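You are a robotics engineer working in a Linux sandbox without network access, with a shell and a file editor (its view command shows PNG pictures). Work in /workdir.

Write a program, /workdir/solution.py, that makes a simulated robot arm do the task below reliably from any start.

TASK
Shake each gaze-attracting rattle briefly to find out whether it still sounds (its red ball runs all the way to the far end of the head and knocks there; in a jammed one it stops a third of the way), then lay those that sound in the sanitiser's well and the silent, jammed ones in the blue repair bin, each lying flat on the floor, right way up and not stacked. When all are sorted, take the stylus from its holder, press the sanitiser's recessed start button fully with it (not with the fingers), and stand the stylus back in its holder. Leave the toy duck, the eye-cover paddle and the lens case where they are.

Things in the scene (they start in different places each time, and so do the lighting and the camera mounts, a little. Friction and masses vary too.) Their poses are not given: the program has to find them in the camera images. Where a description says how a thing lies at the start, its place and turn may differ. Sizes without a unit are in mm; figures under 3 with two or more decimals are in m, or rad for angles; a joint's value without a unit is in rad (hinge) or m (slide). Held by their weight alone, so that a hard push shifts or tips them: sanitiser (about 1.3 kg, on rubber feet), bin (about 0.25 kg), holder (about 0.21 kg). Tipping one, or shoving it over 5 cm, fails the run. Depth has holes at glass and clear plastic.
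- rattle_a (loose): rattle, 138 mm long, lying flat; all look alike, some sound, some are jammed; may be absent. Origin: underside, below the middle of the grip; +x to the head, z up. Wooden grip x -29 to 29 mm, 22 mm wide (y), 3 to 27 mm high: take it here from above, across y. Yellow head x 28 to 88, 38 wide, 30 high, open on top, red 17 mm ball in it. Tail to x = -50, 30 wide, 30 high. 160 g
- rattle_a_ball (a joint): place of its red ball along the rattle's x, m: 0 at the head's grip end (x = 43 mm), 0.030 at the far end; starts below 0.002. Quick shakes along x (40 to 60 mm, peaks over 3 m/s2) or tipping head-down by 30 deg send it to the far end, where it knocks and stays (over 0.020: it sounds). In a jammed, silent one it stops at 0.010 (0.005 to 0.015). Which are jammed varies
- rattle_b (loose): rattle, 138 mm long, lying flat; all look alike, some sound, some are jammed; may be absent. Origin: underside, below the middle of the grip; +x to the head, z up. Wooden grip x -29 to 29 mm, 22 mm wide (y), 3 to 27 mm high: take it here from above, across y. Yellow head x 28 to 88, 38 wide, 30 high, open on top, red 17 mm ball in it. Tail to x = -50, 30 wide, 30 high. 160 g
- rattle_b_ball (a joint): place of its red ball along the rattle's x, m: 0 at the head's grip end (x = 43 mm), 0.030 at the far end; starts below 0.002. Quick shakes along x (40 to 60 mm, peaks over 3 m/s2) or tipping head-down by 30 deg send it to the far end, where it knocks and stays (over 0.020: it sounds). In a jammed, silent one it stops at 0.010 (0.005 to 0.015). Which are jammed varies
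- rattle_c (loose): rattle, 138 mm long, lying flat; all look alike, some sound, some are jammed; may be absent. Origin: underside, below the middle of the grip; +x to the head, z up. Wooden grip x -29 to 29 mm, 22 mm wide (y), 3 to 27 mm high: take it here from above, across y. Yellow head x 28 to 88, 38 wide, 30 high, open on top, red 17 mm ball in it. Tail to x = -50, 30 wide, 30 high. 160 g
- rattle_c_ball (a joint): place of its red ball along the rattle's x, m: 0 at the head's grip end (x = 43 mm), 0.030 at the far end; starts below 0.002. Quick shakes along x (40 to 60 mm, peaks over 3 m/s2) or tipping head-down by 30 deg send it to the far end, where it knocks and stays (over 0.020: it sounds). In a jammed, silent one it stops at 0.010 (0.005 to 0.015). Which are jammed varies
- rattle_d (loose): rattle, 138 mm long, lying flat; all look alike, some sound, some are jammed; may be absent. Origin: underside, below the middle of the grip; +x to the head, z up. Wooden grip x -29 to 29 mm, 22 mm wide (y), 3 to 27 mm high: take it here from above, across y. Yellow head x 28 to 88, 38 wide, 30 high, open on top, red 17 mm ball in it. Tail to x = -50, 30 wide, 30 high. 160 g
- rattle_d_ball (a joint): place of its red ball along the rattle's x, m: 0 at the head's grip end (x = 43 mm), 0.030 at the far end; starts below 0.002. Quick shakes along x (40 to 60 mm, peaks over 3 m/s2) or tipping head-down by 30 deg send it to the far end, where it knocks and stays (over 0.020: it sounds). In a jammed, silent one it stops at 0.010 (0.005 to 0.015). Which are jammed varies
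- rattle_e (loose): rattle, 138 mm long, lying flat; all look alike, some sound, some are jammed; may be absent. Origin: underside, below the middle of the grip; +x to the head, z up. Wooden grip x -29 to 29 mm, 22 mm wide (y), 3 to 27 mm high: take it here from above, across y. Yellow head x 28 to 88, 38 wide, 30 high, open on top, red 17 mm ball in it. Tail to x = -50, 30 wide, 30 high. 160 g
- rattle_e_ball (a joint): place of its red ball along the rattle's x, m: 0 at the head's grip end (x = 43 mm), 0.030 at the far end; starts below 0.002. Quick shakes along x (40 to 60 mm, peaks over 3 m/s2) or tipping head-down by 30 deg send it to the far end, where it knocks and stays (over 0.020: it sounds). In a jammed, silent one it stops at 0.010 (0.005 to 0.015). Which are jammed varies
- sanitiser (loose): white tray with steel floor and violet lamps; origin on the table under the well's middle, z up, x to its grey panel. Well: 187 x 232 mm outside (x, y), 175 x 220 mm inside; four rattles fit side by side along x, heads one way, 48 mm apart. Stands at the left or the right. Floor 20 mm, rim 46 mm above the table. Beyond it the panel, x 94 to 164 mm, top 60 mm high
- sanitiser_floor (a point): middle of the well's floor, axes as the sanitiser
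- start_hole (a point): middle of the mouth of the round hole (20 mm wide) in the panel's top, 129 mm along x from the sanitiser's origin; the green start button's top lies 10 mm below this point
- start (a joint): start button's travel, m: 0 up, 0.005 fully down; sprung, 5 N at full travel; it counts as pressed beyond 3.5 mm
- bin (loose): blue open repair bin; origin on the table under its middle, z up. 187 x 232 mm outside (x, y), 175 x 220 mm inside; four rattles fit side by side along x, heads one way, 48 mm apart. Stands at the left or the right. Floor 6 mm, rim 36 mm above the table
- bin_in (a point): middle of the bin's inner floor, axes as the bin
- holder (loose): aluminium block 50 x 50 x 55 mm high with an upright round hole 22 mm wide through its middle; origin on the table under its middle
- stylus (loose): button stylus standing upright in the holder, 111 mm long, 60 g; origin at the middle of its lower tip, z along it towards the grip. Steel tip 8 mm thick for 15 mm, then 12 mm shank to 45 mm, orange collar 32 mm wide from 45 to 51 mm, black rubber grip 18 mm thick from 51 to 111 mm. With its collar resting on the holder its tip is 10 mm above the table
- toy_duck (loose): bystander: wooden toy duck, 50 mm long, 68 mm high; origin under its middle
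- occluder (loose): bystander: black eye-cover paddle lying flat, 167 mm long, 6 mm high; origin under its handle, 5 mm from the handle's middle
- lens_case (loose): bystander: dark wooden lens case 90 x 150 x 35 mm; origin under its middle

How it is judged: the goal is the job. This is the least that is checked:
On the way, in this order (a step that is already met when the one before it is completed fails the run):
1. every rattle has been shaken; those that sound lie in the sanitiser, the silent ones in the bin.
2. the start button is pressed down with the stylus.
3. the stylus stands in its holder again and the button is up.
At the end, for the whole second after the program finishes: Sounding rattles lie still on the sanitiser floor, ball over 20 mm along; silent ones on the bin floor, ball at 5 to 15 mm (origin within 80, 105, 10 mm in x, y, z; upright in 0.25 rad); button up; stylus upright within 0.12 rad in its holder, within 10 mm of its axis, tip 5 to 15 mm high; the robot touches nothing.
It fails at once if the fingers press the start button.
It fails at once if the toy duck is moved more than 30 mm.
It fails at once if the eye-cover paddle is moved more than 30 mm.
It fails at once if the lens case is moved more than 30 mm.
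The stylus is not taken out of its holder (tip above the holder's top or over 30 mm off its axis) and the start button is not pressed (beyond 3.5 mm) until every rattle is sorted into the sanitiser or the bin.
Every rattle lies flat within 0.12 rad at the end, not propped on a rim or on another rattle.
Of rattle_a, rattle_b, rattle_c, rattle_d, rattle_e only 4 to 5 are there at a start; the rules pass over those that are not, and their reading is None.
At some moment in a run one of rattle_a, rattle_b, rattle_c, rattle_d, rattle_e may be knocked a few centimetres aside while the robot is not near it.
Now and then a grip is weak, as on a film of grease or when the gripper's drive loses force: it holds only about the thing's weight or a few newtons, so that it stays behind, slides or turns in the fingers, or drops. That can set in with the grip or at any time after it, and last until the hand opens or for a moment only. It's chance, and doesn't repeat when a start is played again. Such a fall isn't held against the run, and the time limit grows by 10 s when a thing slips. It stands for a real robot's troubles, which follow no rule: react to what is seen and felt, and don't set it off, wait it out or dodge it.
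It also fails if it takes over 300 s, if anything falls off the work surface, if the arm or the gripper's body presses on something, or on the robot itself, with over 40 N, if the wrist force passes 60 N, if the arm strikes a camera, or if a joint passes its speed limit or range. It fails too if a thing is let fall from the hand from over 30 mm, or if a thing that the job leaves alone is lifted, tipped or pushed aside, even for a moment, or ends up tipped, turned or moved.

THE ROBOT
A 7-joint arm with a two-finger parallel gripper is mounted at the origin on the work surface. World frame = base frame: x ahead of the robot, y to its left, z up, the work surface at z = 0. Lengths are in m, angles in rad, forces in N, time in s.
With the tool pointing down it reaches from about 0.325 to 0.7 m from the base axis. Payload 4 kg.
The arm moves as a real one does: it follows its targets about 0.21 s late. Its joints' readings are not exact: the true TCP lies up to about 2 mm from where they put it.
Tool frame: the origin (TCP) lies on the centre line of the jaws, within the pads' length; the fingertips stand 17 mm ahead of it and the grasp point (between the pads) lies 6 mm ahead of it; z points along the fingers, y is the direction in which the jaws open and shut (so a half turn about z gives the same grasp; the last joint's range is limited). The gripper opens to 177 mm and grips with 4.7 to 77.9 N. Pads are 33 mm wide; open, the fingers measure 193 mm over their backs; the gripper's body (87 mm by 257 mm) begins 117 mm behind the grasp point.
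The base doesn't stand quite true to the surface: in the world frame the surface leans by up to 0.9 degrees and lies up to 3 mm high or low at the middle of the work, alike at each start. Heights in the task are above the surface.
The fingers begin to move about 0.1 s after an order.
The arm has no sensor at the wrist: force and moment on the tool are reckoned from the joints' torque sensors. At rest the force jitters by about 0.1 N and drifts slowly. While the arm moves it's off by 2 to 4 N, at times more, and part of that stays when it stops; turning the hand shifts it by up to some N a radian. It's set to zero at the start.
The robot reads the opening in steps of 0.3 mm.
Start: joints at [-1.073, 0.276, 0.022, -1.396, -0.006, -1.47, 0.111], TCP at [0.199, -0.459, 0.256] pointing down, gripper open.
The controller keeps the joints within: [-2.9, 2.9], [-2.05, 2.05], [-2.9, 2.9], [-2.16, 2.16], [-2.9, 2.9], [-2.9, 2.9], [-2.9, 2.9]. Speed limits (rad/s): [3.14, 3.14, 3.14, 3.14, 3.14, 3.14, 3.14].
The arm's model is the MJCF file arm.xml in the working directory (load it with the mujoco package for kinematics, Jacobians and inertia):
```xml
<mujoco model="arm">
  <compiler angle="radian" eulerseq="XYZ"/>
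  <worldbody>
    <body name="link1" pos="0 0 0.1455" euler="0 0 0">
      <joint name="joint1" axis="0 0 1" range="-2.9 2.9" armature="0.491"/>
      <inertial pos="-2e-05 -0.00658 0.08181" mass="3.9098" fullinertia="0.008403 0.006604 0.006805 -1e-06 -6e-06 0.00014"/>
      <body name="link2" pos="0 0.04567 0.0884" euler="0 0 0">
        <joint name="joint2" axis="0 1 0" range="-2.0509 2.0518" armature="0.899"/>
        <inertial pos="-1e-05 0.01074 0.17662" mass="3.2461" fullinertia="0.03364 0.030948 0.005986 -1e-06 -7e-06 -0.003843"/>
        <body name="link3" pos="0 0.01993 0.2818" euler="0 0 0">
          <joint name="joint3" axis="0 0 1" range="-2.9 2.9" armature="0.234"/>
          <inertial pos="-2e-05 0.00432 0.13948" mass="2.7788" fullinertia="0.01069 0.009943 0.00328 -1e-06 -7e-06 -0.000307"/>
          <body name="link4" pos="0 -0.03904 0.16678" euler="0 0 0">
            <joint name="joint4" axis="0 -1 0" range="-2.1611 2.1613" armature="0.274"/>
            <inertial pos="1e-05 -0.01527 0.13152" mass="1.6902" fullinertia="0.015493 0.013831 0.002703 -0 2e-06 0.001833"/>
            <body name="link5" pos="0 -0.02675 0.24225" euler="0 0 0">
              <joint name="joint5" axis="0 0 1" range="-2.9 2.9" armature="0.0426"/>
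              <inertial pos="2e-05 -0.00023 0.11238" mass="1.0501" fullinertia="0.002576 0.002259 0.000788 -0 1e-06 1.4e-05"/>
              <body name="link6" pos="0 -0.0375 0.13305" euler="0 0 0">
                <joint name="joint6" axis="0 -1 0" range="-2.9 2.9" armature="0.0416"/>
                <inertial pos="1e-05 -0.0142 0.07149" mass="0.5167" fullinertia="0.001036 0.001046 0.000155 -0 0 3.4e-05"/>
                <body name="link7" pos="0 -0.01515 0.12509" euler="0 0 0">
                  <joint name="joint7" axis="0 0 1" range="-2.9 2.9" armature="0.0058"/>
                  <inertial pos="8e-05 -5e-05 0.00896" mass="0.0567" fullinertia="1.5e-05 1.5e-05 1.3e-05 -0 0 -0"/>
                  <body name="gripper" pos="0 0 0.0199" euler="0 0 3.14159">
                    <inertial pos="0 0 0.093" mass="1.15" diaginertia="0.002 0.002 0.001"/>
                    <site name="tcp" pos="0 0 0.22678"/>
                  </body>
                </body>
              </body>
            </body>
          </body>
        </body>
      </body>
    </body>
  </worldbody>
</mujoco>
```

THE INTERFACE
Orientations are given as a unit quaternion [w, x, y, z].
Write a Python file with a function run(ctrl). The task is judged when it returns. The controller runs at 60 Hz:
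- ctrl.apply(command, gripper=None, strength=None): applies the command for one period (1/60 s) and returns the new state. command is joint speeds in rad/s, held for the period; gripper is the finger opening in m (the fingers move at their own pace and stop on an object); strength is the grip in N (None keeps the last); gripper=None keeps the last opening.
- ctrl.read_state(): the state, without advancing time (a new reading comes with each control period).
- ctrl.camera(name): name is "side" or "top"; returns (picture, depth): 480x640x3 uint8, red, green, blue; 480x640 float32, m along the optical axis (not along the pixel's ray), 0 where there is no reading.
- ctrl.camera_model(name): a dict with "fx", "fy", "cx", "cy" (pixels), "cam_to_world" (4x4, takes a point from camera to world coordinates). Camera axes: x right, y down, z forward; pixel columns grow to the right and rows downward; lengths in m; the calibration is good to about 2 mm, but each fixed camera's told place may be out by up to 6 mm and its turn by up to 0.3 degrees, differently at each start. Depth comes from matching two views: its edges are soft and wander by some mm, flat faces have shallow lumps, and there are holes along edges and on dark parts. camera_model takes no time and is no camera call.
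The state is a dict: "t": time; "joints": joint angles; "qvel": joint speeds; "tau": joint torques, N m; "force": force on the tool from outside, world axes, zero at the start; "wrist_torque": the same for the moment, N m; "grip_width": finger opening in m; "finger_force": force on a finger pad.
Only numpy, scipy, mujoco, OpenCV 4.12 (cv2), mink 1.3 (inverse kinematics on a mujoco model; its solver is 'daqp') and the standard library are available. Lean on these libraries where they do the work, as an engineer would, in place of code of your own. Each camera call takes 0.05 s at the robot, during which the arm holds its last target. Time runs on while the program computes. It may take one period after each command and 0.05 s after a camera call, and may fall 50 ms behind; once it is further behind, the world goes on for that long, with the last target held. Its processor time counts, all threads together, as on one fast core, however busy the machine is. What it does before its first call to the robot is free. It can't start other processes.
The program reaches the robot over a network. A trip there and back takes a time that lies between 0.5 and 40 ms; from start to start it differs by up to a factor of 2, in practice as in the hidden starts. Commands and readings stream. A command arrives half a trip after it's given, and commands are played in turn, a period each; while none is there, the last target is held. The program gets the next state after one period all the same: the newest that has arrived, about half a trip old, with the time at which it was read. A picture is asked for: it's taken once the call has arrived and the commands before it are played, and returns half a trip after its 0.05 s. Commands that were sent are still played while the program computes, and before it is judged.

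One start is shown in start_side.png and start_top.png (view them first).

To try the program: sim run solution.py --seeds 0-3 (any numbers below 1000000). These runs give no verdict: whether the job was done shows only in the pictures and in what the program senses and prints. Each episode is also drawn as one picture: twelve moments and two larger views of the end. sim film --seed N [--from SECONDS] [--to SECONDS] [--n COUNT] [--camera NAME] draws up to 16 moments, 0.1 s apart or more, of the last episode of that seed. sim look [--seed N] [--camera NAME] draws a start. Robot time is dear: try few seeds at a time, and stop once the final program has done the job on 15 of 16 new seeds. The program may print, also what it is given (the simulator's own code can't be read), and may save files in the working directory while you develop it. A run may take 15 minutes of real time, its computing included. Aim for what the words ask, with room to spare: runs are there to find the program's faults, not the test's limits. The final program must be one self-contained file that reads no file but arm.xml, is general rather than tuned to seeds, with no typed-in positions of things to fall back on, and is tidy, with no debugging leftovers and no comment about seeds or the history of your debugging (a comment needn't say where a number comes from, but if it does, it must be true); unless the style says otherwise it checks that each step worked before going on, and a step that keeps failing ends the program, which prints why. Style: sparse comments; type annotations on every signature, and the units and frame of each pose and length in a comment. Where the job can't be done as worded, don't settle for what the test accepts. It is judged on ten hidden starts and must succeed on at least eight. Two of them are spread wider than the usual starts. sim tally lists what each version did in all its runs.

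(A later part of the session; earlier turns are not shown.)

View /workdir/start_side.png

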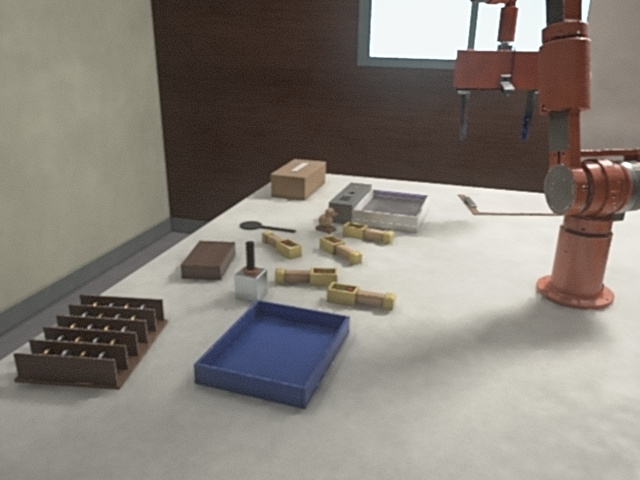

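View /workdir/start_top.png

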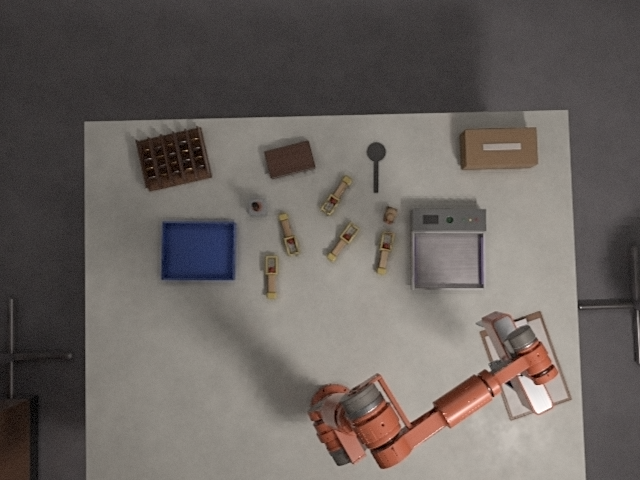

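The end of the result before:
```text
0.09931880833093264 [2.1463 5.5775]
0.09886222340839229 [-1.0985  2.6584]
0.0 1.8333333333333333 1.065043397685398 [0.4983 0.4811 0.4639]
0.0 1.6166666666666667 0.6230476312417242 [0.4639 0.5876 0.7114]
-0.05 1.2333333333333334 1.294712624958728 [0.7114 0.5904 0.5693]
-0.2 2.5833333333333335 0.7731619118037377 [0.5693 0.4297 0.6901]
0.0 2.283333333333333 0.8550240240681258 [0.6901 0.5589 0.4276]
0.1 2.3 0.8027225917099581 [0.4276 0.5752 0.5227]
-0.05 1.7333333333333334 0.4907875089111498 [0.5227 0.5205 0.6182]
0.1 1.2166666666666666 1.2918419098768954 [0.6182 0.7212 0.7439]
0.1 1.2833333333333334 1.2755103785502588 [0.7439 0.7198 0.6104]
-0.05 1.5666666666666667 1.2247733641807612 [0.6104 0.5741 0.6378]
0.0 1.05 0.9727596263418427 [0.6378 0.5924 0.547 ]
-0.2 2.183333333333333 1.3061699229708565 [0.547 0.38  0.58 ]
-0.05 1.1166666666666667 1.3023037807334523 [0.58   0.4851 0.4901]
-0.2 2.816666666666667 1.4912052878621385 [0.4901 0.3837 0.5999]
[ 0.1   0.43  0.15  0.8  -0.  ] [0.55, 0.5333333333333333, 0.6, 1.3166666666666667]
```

```bash
cd /workdir && md5sum solution.py; sim run solution.py --seeds 302,310-314 2>&1 | tail -120
```

```text
6c57ba73ee0d912874cd4e93c809da4c  solution.py
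seed 302: ran (172.67 s, 5.94 s of it while the program computed)
  peaks (forces smoothed over 0.04 s; joint_speed as a share of its limit): {'wrist_N': 15.55, 'joint_speed': 0.67}
  printed:
      20.8 s  top camera corrected by -8.0, +3.1 mm
      35.2 s  shaken: the ball is 10.1 mm along
      54.2 s  shaken: the ball is 9.9 mm along
      73.9 s  shaken: the ball is 31.4 mm along
      75.2 s  setback: the rattle has shifted in the fingers
      89.5 s  shaken: the ball is 30.3 mm along
     109.4 s  shaken: the ball is 32.9 mm along
     132.5 s  shaken: the ball is 31.8 mm along
     141.5 s  all 5 rattles lie sorted
     158.0 s  4.3 N of spring, then a stop +0.1 mm from full depth
     158.0 s  the button was pressed
     170.7 s  all 5 rattles lie sorted
     170.7 s  done: the rattles are sorted, the button was pressed and the stylus is back
seed 310: ran (151.89 s, 5.08 s of it while the program computed)
  peaks (forces smoothed over 0.04 s; joint_speed as a share of its limit): {'wrist_N': 16.05, 'joint_speed': 0.64}
  printed:
      20.9 s  top camera corrected by -8.7, +0.0 mm
      35.7 s  shaken: the ball is 32.0 mm along
      54.2 s  shaken: the ball is 30.4 mm along
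      73.0 s  shaken: the ball is 9.9 mm along
      91.8 s  shaken: the ball is 10.2 mm along
     111.2 s  shaken: the ball is 31.0 mm along
     120.4 s  all 5 rattles lie sorted
     136.9 s  3.4 N of spring, then a stop +0.4 mm from full depth
     136.9 s  the button was pressed
     149.8 s  all 5 rattles lie sorted
     149.8 s  done: the rattles are sorted, the button was pressed and the stylus is back
seed 311: ran (167.14 s, 5.37 s of it while the program computed)
  peaks (forces smoothed over 0.04 s; joint_speed as a share of its limit): {'wrist_N': 30.55, 'joint_speed': 0.65}
  printed:
      20.9 s  top camera corrected by -6.9, -3.0 mm
      36.0 s  shaken: the ball is 31.4 mm along
      37.1 s  setback: the rattle has shifted in the fingers
      52.5 s  shaken: the ball is 31.3 mm along
      70.4 s  shaken: the ball is 30.4 mm along
      87.8 s  shaken: the ball is 30.8 mm along
     104.8 s  shaken: the ball is 30.7 mm along
     125.9 s  shaken: the ball is 10.5 mm along
     134.4 s  all 5 rattles lie sorted
     151.4 s  3.8 N of spring, then a stop +1.2 mm from full depth
     151.4 s  the button was pressed
     165.0 s  all 5 rattles lie sorted
     165.0 s  done: the rattles are sorted, the button was pressed and the stylus is back
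seed 312: ran (159.94 s, 4.24 s of it while the program computed)
  peaks (forces smoothed over 0.04 s; joint_speed as a share of its limit): {'wrist_N': 22.65, 'joint_speed': 0.65}
  printed:
      21.6 s  top camera corrected by +11.7, +3.4 mm
      35.0 s  shaken: the ball is 9.6 mm along
      55.9 s  shaken: the ball is 30.6 mm along
      75.2 s  shaken: the ball is 8.8 mm along
      96.9 s  shaken: the ball is 30.9 mm along
     118.1 s  shaken: the ball is 10.7 mm along
     127.1 s  all 5 rattles lie sorted
     144.2 s  4.8 N of spring, then a stop +0.9 mm from full depth
     144.2 s  the button was pressed
     157.9 s  all 5 rattles lie sorted
     157.9 s  done: the rattles are sorted, the button was pressed and the stylus is back
seed 313: ran (162.02 s, 3.62 s of it while the program computed)
  peaks (forces smoothed over 0.04 s; joint_speed as a share of its limit): {'wrist_N': 15.79, 'joint_speed': 0.65}
  printed:
      19.7 s  top camera corrected by -5.6, -11.4 mm
      34.5 s  shaken: the ball is 33.2 mm along
      52.4 s  shaken: the ball is 30.1 mm along
      77.0 s  shaken: the ball is 30.6 mm along
     100.8 s  shaken: the ball is 10.2 mm along
     120.2 s  shaken: the ball is 11.1 mm along
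     129.3 s  all 5 rattles lie sorted
     146.7 s  2.4 N of spring, then a stop -0.1 mm from full depth
     146.7 s  the button was pressed
     160.2 s  all 5 rattles lie sorted
     160.2 s  done: the rattles are sorted, the button was pressed and the stylus is back
seed 314: ran (158.37 s, 4.59 s of it while the program computed)
  peaks (forces smoothed over 0.04 s; joint_speed as a share of its limit): {'wrist_N': 15.86, 'joint_speed': 0.65}
  printed:
      20.9 s  top camera corrected by +4.5, -1.7 mm
      34.8 s  shaken: the ball is 31.5 mm along
      55.7 s  shaken: the ball is 32.2 mm along
      78.7 s  shaken: the ball is 31.2 mm along
      99.8 s  shaken: the ball is 10.1 mm along
     117.3 s  shaken: the ball is 9.3 mm along
     125.1 s  all 5 rattles lie sorted
     142.4 s  3.0 N of spring, then a stop +0.8 mm from full depth
     142.4 s  the button was pressed
     156.1 s  all 5 rattles lie sorted
     156.1 s  done: the rattles are sorted, the button was pressed and the stylus is back
seed 302 drawn, picture: /workdir/pics/film_69_302.png
seed 310 drawn, picture: /workdir/pics/film_69_310.png
seed 311 drawn, picture: /workdir/pics/film_69_311.png
seed 312 drawn, picture: /workdir/pics/film_69_312.png
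seed 313 drawn, picture: /workdir/pics/film_69_313.png
seed 314 drawn, picture: /workdir/pics/film_69_314.png
6 run
```

```bash
cd /workdir && cat > dev/se.py <<'E'
import sys,subprocess,cv2,numpy as np
rows=[]
for a in sys.argv[1:]:
    seed,end=a.split(':')
    out=subprocess.run(f'sim film --seed {seed} --from 0 --to {end} --n 2 --camera top',shell=True,capture_output=True,text=True).stdout
    I=cv2.imread(out.split('picture:')[1].split()[0]); s,e=I[90:380,70:540],I[90:380,670:1140]
    g=lambda x:cv2.GaussianBlur(x.astype(np.float32),(0,0),.8); d=np.clip(np.abs(g(s)-g(e)*np.median(s)/np.median(e)).max(-1)*4,0,255).astype(np.uint8)
    row=np.hstack([s,e,np.dstack([d]*3)]).copy(); cv2.putText(row,seed,(4,18),0,.6,(0,255,255),2); rows.append(row)
cv2.imwrite('pics/se.png',np.vstack(rows))
E
rm -f pics/se.png; python dev/se.py 310:151.8 311:167.1 312:159.9 313:162 314:158.3
```

View /workdir/pics/se.png

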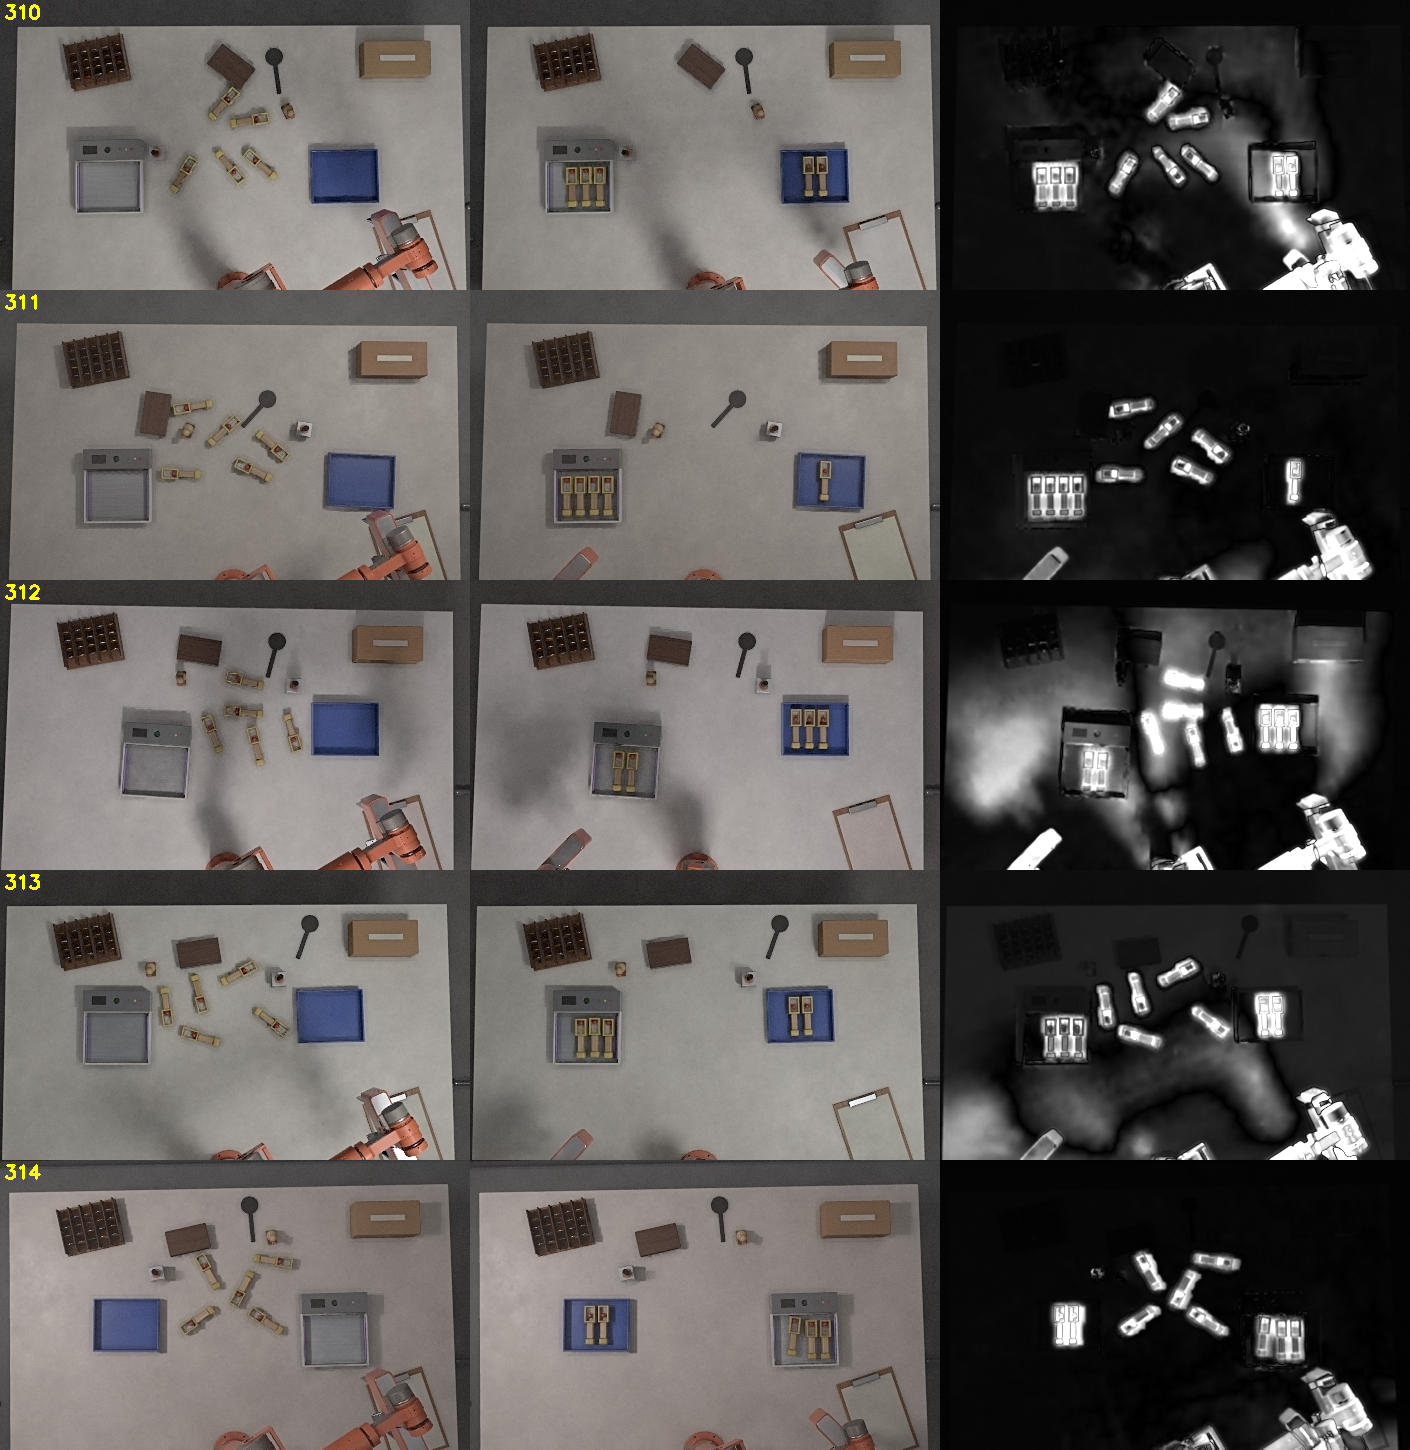

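```bash
cd /workdir && sim run solution.py --seeds 315-320 2>&1 | tee /tmp/b2.txt | grep -v drawn; rm -f pics/se.png; python dev/se.py $(awk '/: ran/{gsub(":","",$2);gsub("\\(","",$4);printf "%s:%.1f ",$2,$4-0.1}' /tmp/b2.txt)
```

```text
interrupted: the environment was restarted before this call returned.
```

Call bash:
```json
{"restart": true}
```

```bash
cd /workdir; md5sum solution.py; python -m py_compile solution.py && echo compiles; awk 'length>120' solution.py; grep -n -i -E "seed [0-9]|debug|pickle|imwrite|TODO|open\(|print\(" solution.py; echo ---; cat /tmp/b2.txt 2>/dev/null | tail -100; echo ---; ls -t pics | head -12; pgrep -af "sim run"; timeout 30 sim tally | tail -30
```

```text
6c57ba73ee0d912874cd4e93c809da4c  solution.py
compiles
825:        print(f"{self.arm.state['t']:6.1f} s  {text}")
---
seed 315: ran (189.67 s, 9.19 s of it while the program computed)
  peaks (forces smoothed over 0.04 s; joint_speed as a share of its limit): {'wrist_N': 33.61, 'joint_speed': 0.65}
  printed:
      19.9 s  top camera corrected by +6.5, +4.5 mm
      32.8 s  shaken: the ball is 7.4 mm along
      33.9 s  setback: the rattle has shifted in the fingers
      47.4 s  shaken: the ball is 8.6 mm along
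      65.6 s  shaken: the ball is 9.6 mm along
      74.4 s  setback: something is in the way in the bin
      88.4 s  shaken: the ball is 8.9 mm along
     107.4 s  shaken: the ball is 9.3 mm along
     127.0 s  shaken: the ball is 30.0 mm along
     147.1 s  shaken: the ball is 31.1 mm along
     156.6 s  all 5 rattles lie sorted
     174.2 s  4.2 N of spring, then a stop +0.1 mm from full depth
     174.2 s  the button was pressed
     187.6 s  all 5 rattles lie sorted
     187.6 s  done: the rattles are sorted, the button was pressed and the stylus is back
seed 316: ran (141.3 s, 6.33 s of it while the program computed)
  peaks (forces smoothed over 0.04 s; joint_speed as a share of its limit): {'wrist_N': 14.86, 'joint_speed': 0.65}
  printed:
      22.1 s  top camera corrected by +6.6, +1.0 mm
      35.7 s  shaken: the ball is 9.6 mm along
      57.5 s  shaken: the ball is 31.0 mm along
      80.1 s  shaken: the ball is 31.6 mm along
      99.7 s  shaken: the ball is 30.2 mm along
     108.0 s  all 4 rattles lie sorted
     125.3 s  3.6 N of spring, then a stop +2.0 mm from full depth
     125.3 s  the button was pressed
     138.7 s  all 4 rattles lie sorted
     138.7 s  done: the rattles are sorted, the button was pressed and the stylus is back
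seed 317: ran (132.86 s, 4.83 s of it while the program computed)
  peaks (forces smoothed over 0.04 s; joint_speed as a share of its limit): {'wrist_N': 16.69, 'joint_speed': 0.65}
  printed:
      19.7 s  top camera corrected by +0.2, +2.2 mm
      33.7 s  shaken: the ball is 29.9 mm along
      53.7 s  shaken: the ball is 29.3 mm along
      72.4 s  shaken: the ball is 9.3 mm along
      91.3 s  shaken: the ball is 31.6 mm along
     100.4 s  all 4 rattles lie sorted
     117.0 s  3.9 N of spring, then a stop -0.8 mm from full depth
     117.0 s  the button was pressed
     130.5 s  all 4 rattles lie sorted
     130.5 s  done: the rattles are sorted, the button was pressed and the stylus is back
seed 318: ran (165.88 s, 10.89 s of it while the program computed)
  peaks (forces smoothed over 0.04 s; joint_speed as a share of its limit): {'wrist_N': 15.55, 'joint_speed': 0.63}
  printed:
      20.6 s  top camera corrected by +6.6, -2.2 mm
      34.2 s  shaken: the ball is 9.6 mm along
      54.1 s  shaken: the ball is 30.2 mm along
      76.3 s  shaken: the ball is 9.2 mm along
      91.6 s  setback: the fingers met something on the way to the grip
      99.0 s  setback: the fingers met something on the way to the grip
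     106.7 s  setback: the fingers met something on the way to the grip
     113.9 s  setback: the fingers met something on the way to the grip
     121.1 s  setback: the fingers met something on the way to the grip
     128.3 s  setback: the fingers met something on the way to the grip
     135.5 s  setback: the fingers met something on the way to the grip
     142.7 s  setback: the fingers met something on the way to the grip
     150.0 s  setback: the fingers met something on the way to the grip
     157.4 s  setback: the fingers met something on the way to the grip
     164.6 s  setback: the fingers met something on the way to the grip
     164.6 s  stopped: sorting keeps failing: the fingers met something on the way to the grip
---
se.png
part_8_314.png
part_7_313.png
part_6_312.png
part_5_311.png
part_4_310.png
film_69_314.png
film_69_313.png
film_69_312.png
film_69_311.png
film_69_310.png
film_69_302.png
versions 1-4: 11 runs
version 5, dev/rec.py: 4 runs, on seeds 0-3; peak wrist force 40 N, highest fall 1 mm, largest shift of a thing to be left alone 0 mm
version 6, dev/ex2.py: 2 runs, on seeds 0-1; peak wrist force 20 N, highest fall 1 mm, largest shift of a thing to be left alone 0 mm
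version 7, dev/ex3.py: 4 runs, on seeds 2-5; peak wrist force 24 N, highest fall 84 mm, largest shift of a thing to be left alone 0 mm
version 8, dev/cap.py: 16 runs, on seeds 100-115; peak wrist force 1 N, highest fall 0 mm, largest shift of a thing to be left alone 0 mm
version 9, dev/ex4.py: 2 runs, on seeds 2-3; peak wrist force 39 N, highest fall 1 mm, largest shift of a thing to be left alone 0 mm
version 10, solution.py: 10 runs, on seeds 200-209; peak wrist force 29 N, highest fall 20 mm, largest shift of a thing to be left alone 0 mm
version 11, dev/rec.py: 2 runs, on seeds 204,206; peak wrist force 35 N, highest fall 0 mm, largest shift of a thing to be left alone 0 mm
version 12, solution.py: 2 runs, on seeds 204,206; peak wrist force 23 N, highest fall 2 mm, largest shift of a thing to be left alone 0 mm
version 13, dev/rec.py: 1 runs, on seeds 206; peak wrist force 17 N, highest fall 0 mm, largest shift of a thing to be left alone 0 mm
version 14, solution.py: 6 runs, on seeds 300-305; peak wrist force 35 N, highest fall 0 mm, largest shift of a thing to be left alone 0 mm
version 15, dev/rec.py: 3 runs, on seeds 301-302,305; peak wrist force 20 N, highest fall 0 mm, largest shift of a thing to be left alone 0 mm
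version 16, solution.py as it stands: 12 runs, on seeds 302,310-320; peak wrist force 34 N, highest fall 0 mm, largest shift of a thing to be left alone 2 mm
```

```bash
cd /workdir; for s in 319 320; do timeout 40 sim film --seed $s --n 4 --camera top 2>&1 | tail -2; done; timeout 40 sim film --seed 318 --from 84 --to 92 --n 2 --camera top; timeout 40 sim film --seed 318 --from 90 --to 91.3 --n 2 --camera side; ls -t pics | head -5
```

```text
picture: /workdir/pics/part_9_319.png
picture: /workdir/pics/part_10_320.png
picture: /workdir/pics/part_11_318.png
picture: /workdir/pics/part_12_318.png
part_12_318.png
part_11_318.png
part_10_320.png
part_9_319.png
se.png
```

```bash
cd /workdir && rm -f pics/se.png; timeout 90 python dev/se.py 315:189.6 316:141.2 317:132.8 318:165.8; python - <<'E'
import cv2,numpy as np
I=[cv2.imread(f'pics/{n}.png') for n in('part_9_319','part_10_320')]; print([i.shape for i in I]); cv2.imwrite('pics/o.png',np.vstack(I))
I=[cv2.imread(f'pics/{n}.png') for n in('part_11_318','part_12_318')]; cv2.imwrite('pics/o2.png',np.vstack(I))
E
```

View /workdir/pics/se.png

View /workdir/pics/o.png

View /workdir/pics/o2.png

```text
[(900, 1200, 3), (900, 1200, 3)]
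```

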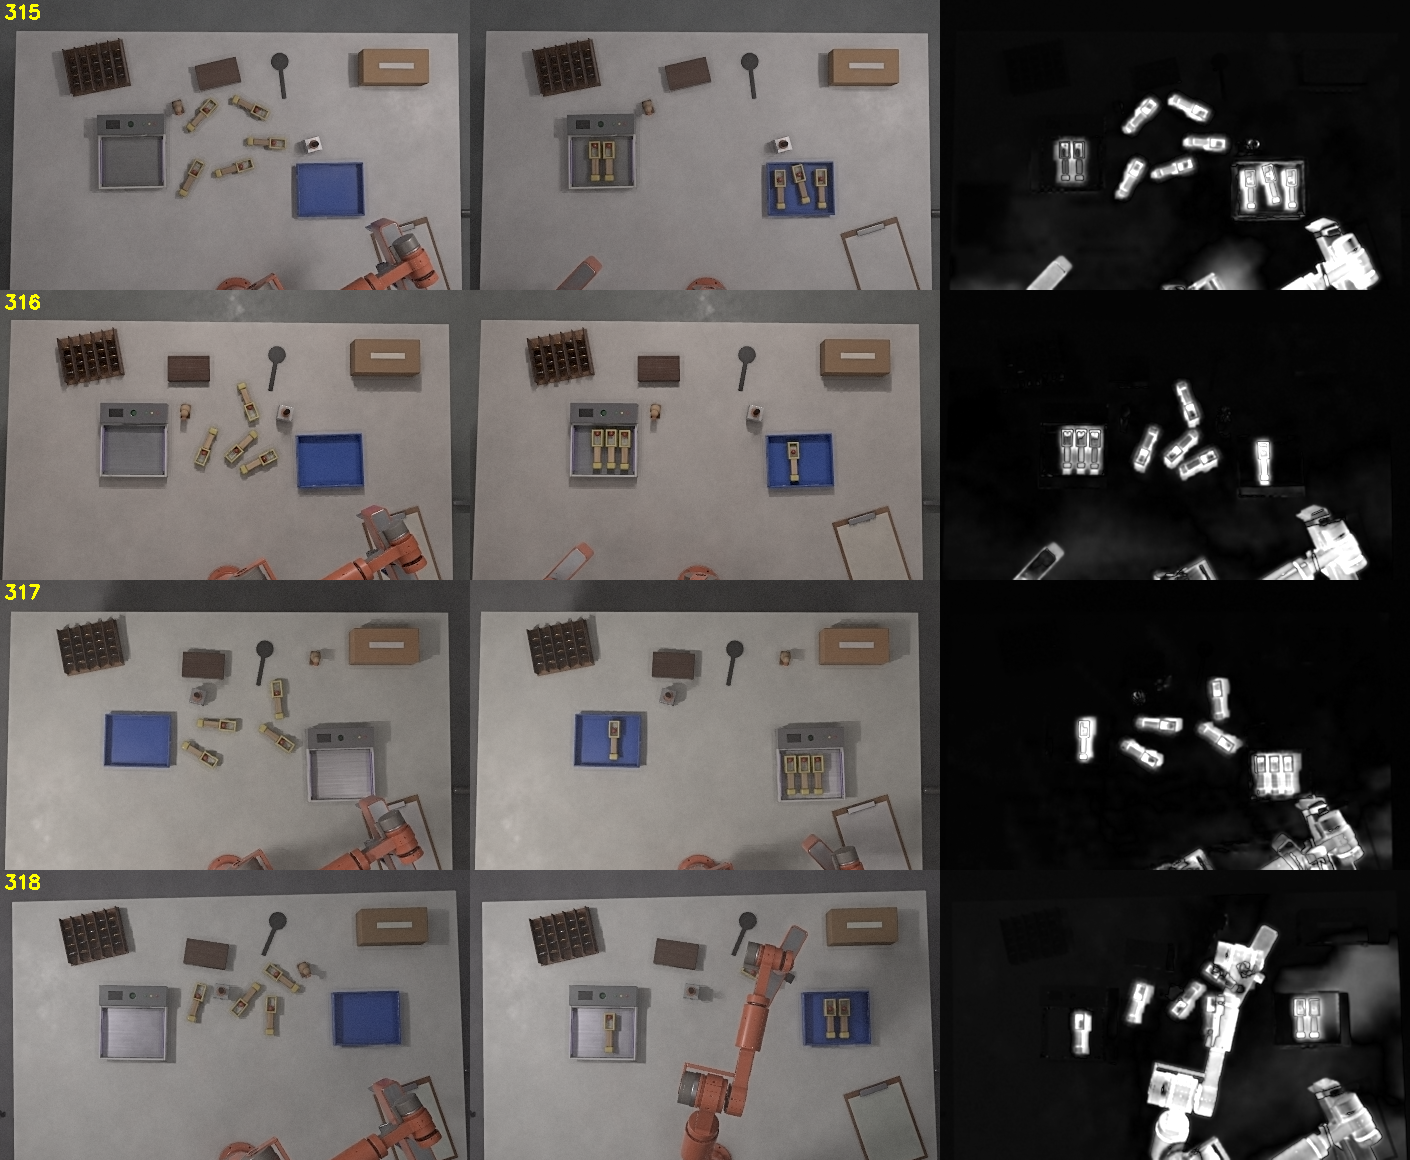

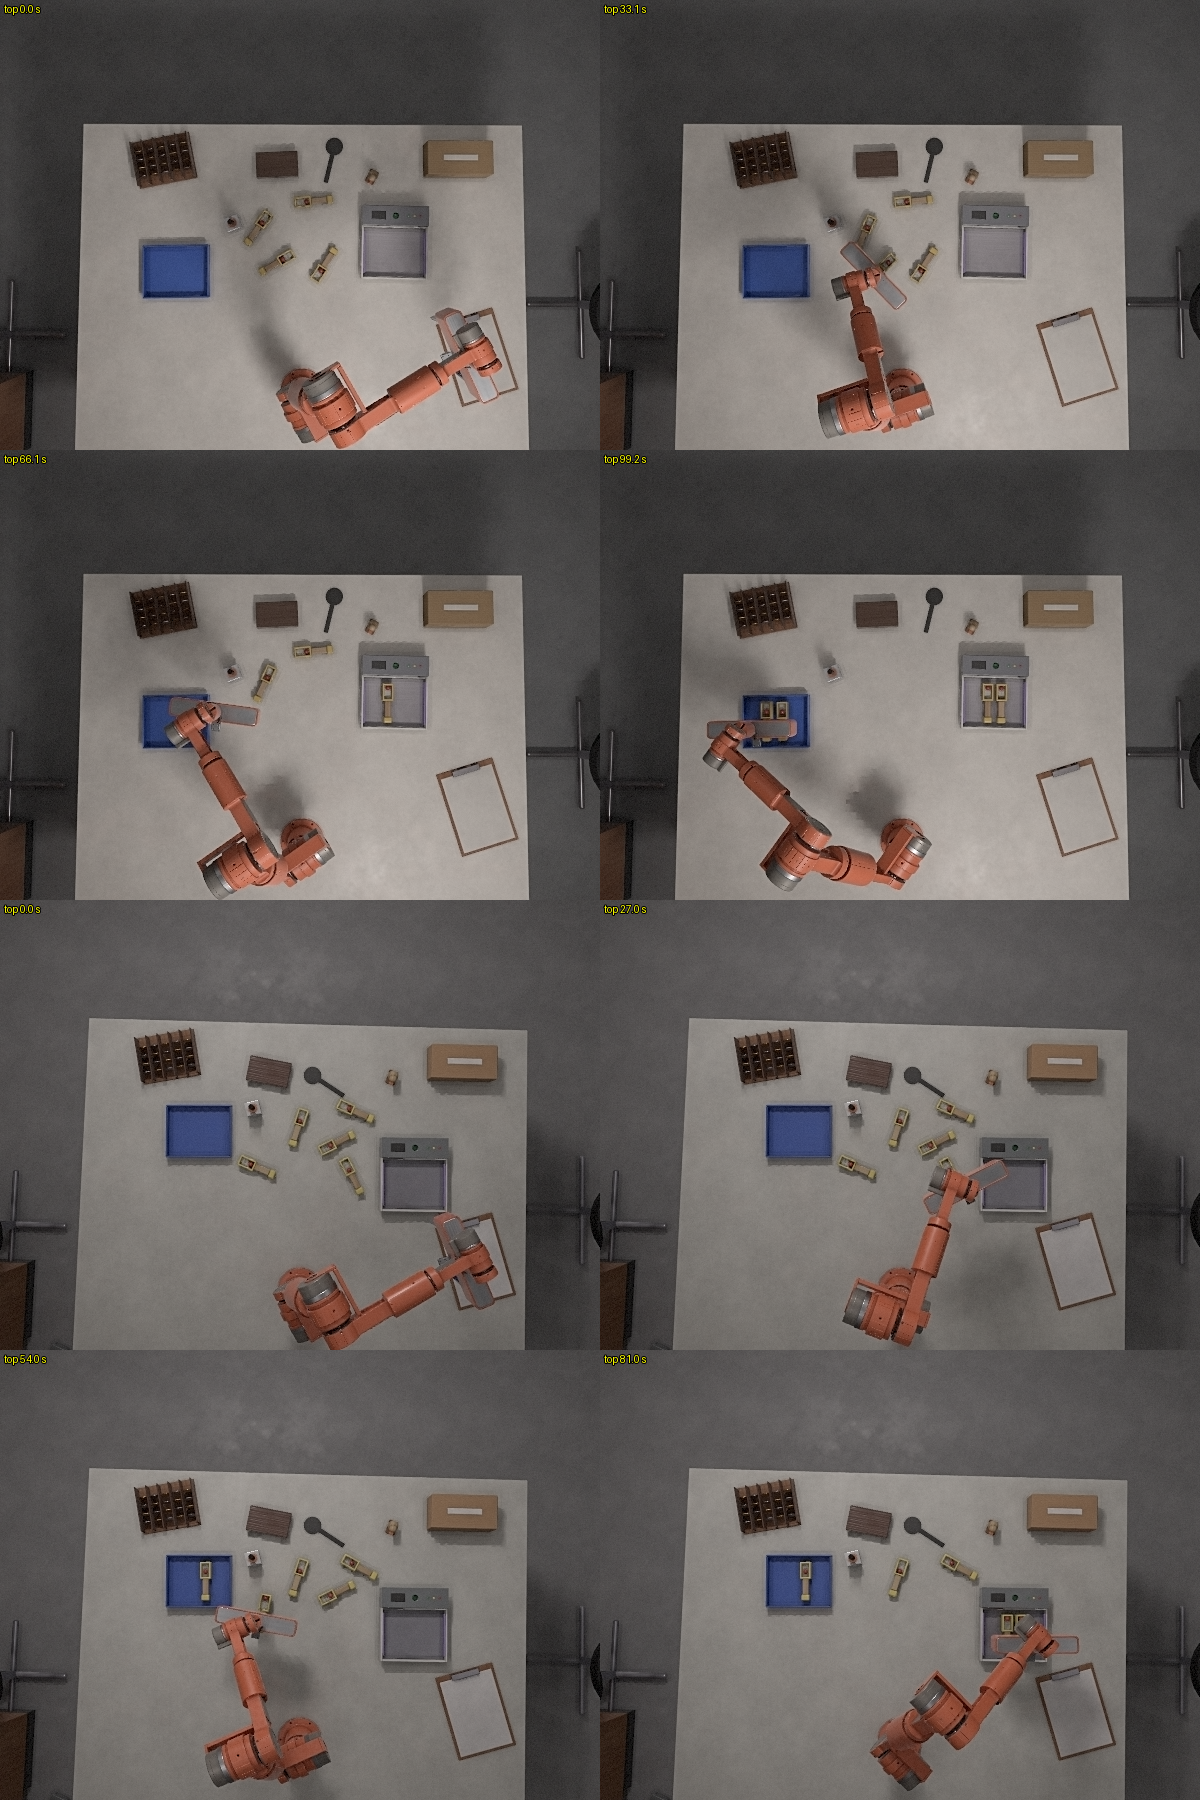

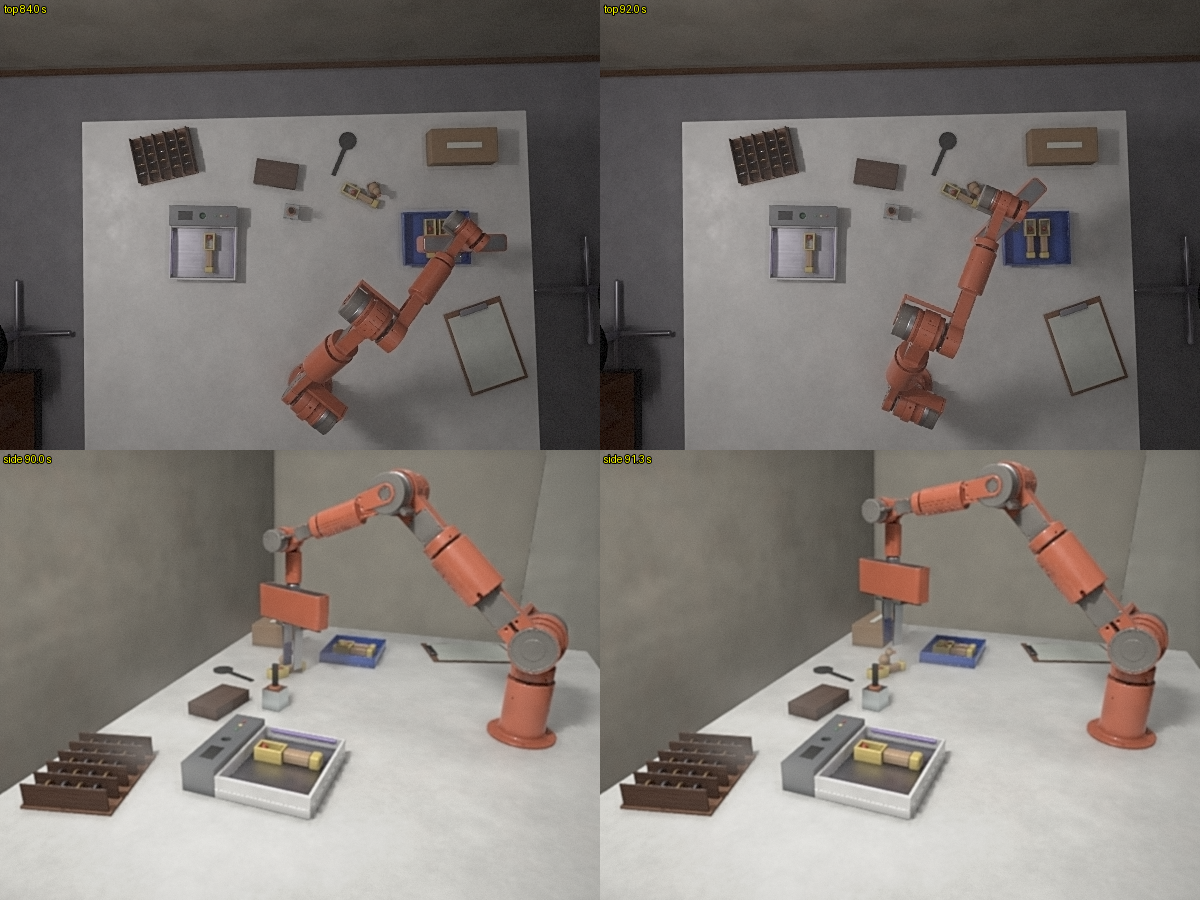

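```bash
cd /workdir; timeout 400 sim run solution.py --seeds 319-320 > /tmp/b3.txt 2>&1; grep -v drawn /tmp/b3.txt; rm -f pics/se.png; timeout 40 python dev/se.py $(awk '/: ran/{gsub(":","",$2);gsub("\\(","",$4);printf "%s:%.1f ",$2,$4-0.1}' /tmp/b3.txt) 302:172.6; md5sum solution.py; timeout 20 sim tally | tail -1
```

View /workdir/pics/se.png

```text
seed 319: ran (138.05 s, 6.19 s of it while the program computed)
  peaks (forces smoothed over 0.04 s; joint_speed as a share of its limit): {'wrist_N': 14.88, 'joint_speed': 0.63}
  printed:
      22.2 s  top camera corrected by +4.2, -8.7 mm
      36.1 s  shaken: the ball is 29.9 mm along
      57.8 s  shaken: the ball is 8.0 mm along
      75.1 s  shaken: the ball is 31.2 mm along
      97.2 s  shaken: the ball is 10.4 mm along
     105.1 s  all 4 rattles lie sorted
     122.0 s  3.7 N of spring, then a stop +1.8 mm from full depth
     122.0 s  the button was pressed
     135.3 s  all 4 rattles lie sorted
     135.3 s  done: the rattles are sorted, the button was pressed and the stylus is back
6c57ba73ee0d912874cd4e93c809da4c  solution.py
version 16, solution.py as it stands: 14 runs, on seeds 302,310-320; peak wrist force 34 N, highest fall 0 mm, largest shift of a thing to be left alone 2 mm
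```

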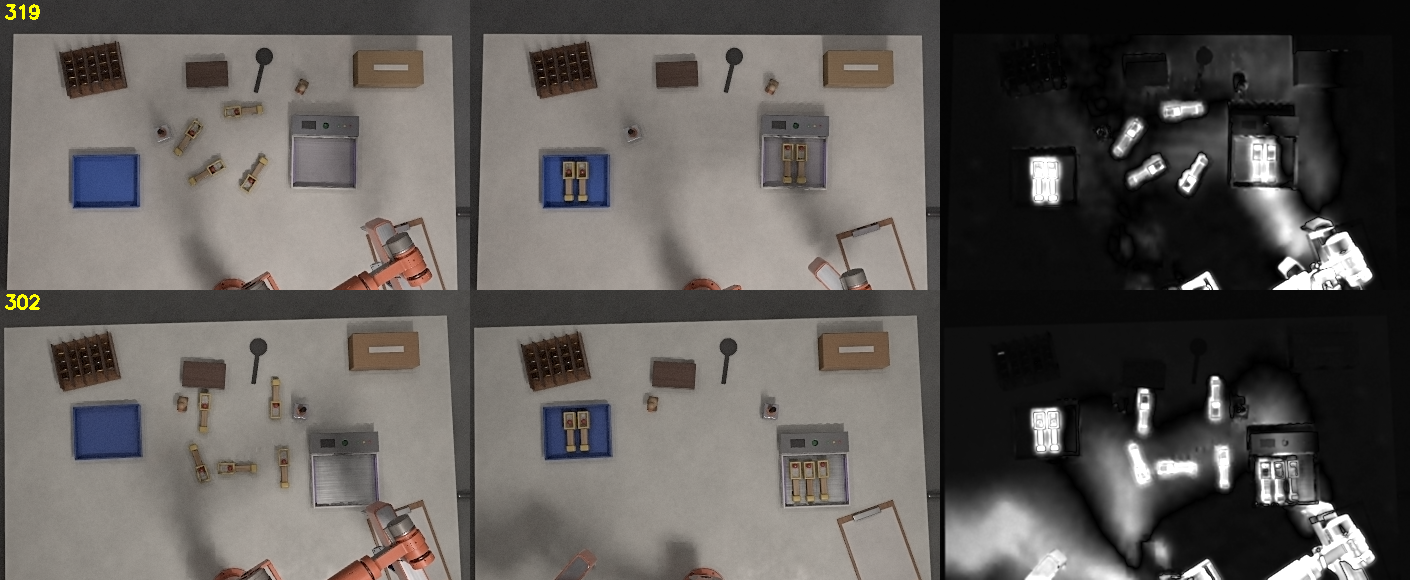

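```bash
cd /workdir && pgrep -af "sim run"; rm -f pics/last.png; f=$(timeout 30 sim film --seed 320 --n 4 --camera top | sed -n 's/.*picture: //p'); cp "$f" pics/last.png
```

View /workdir/pics/last.png

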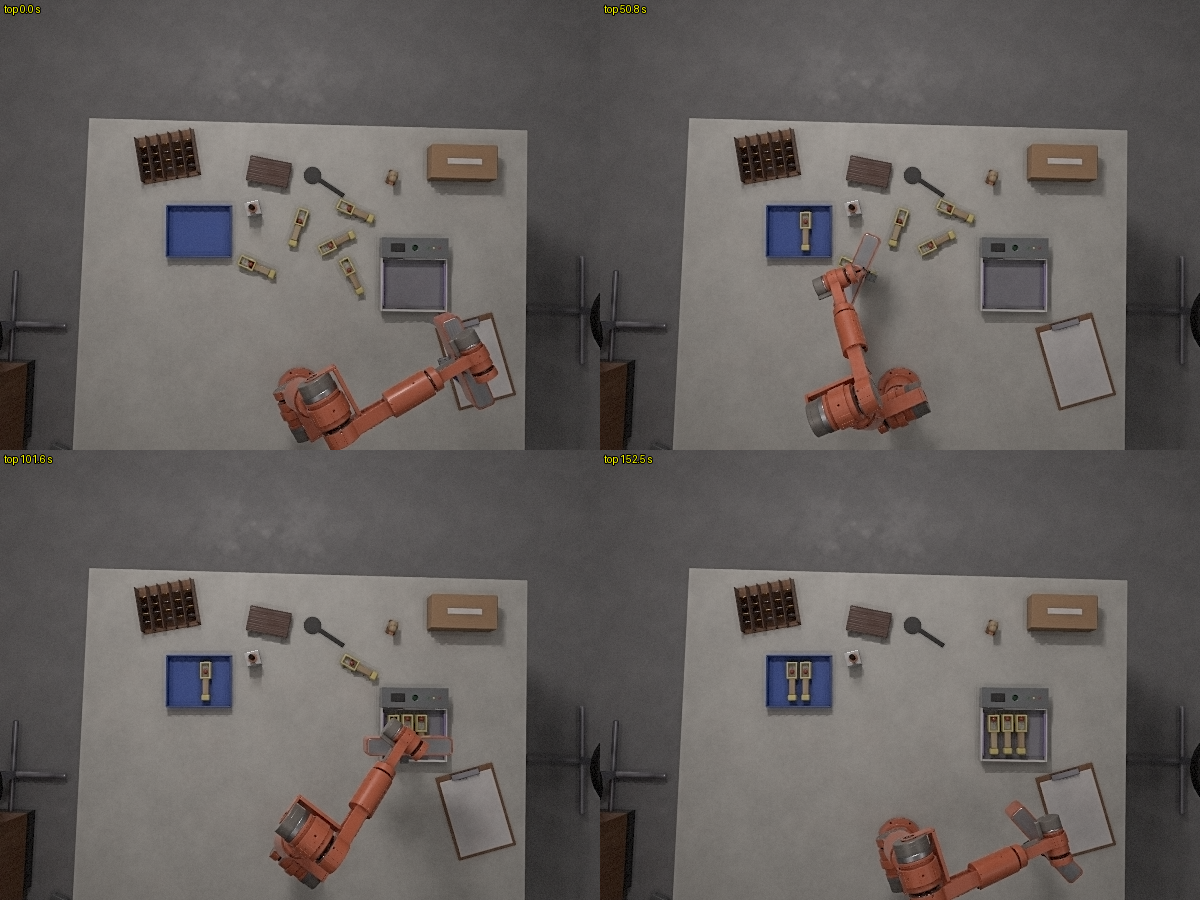

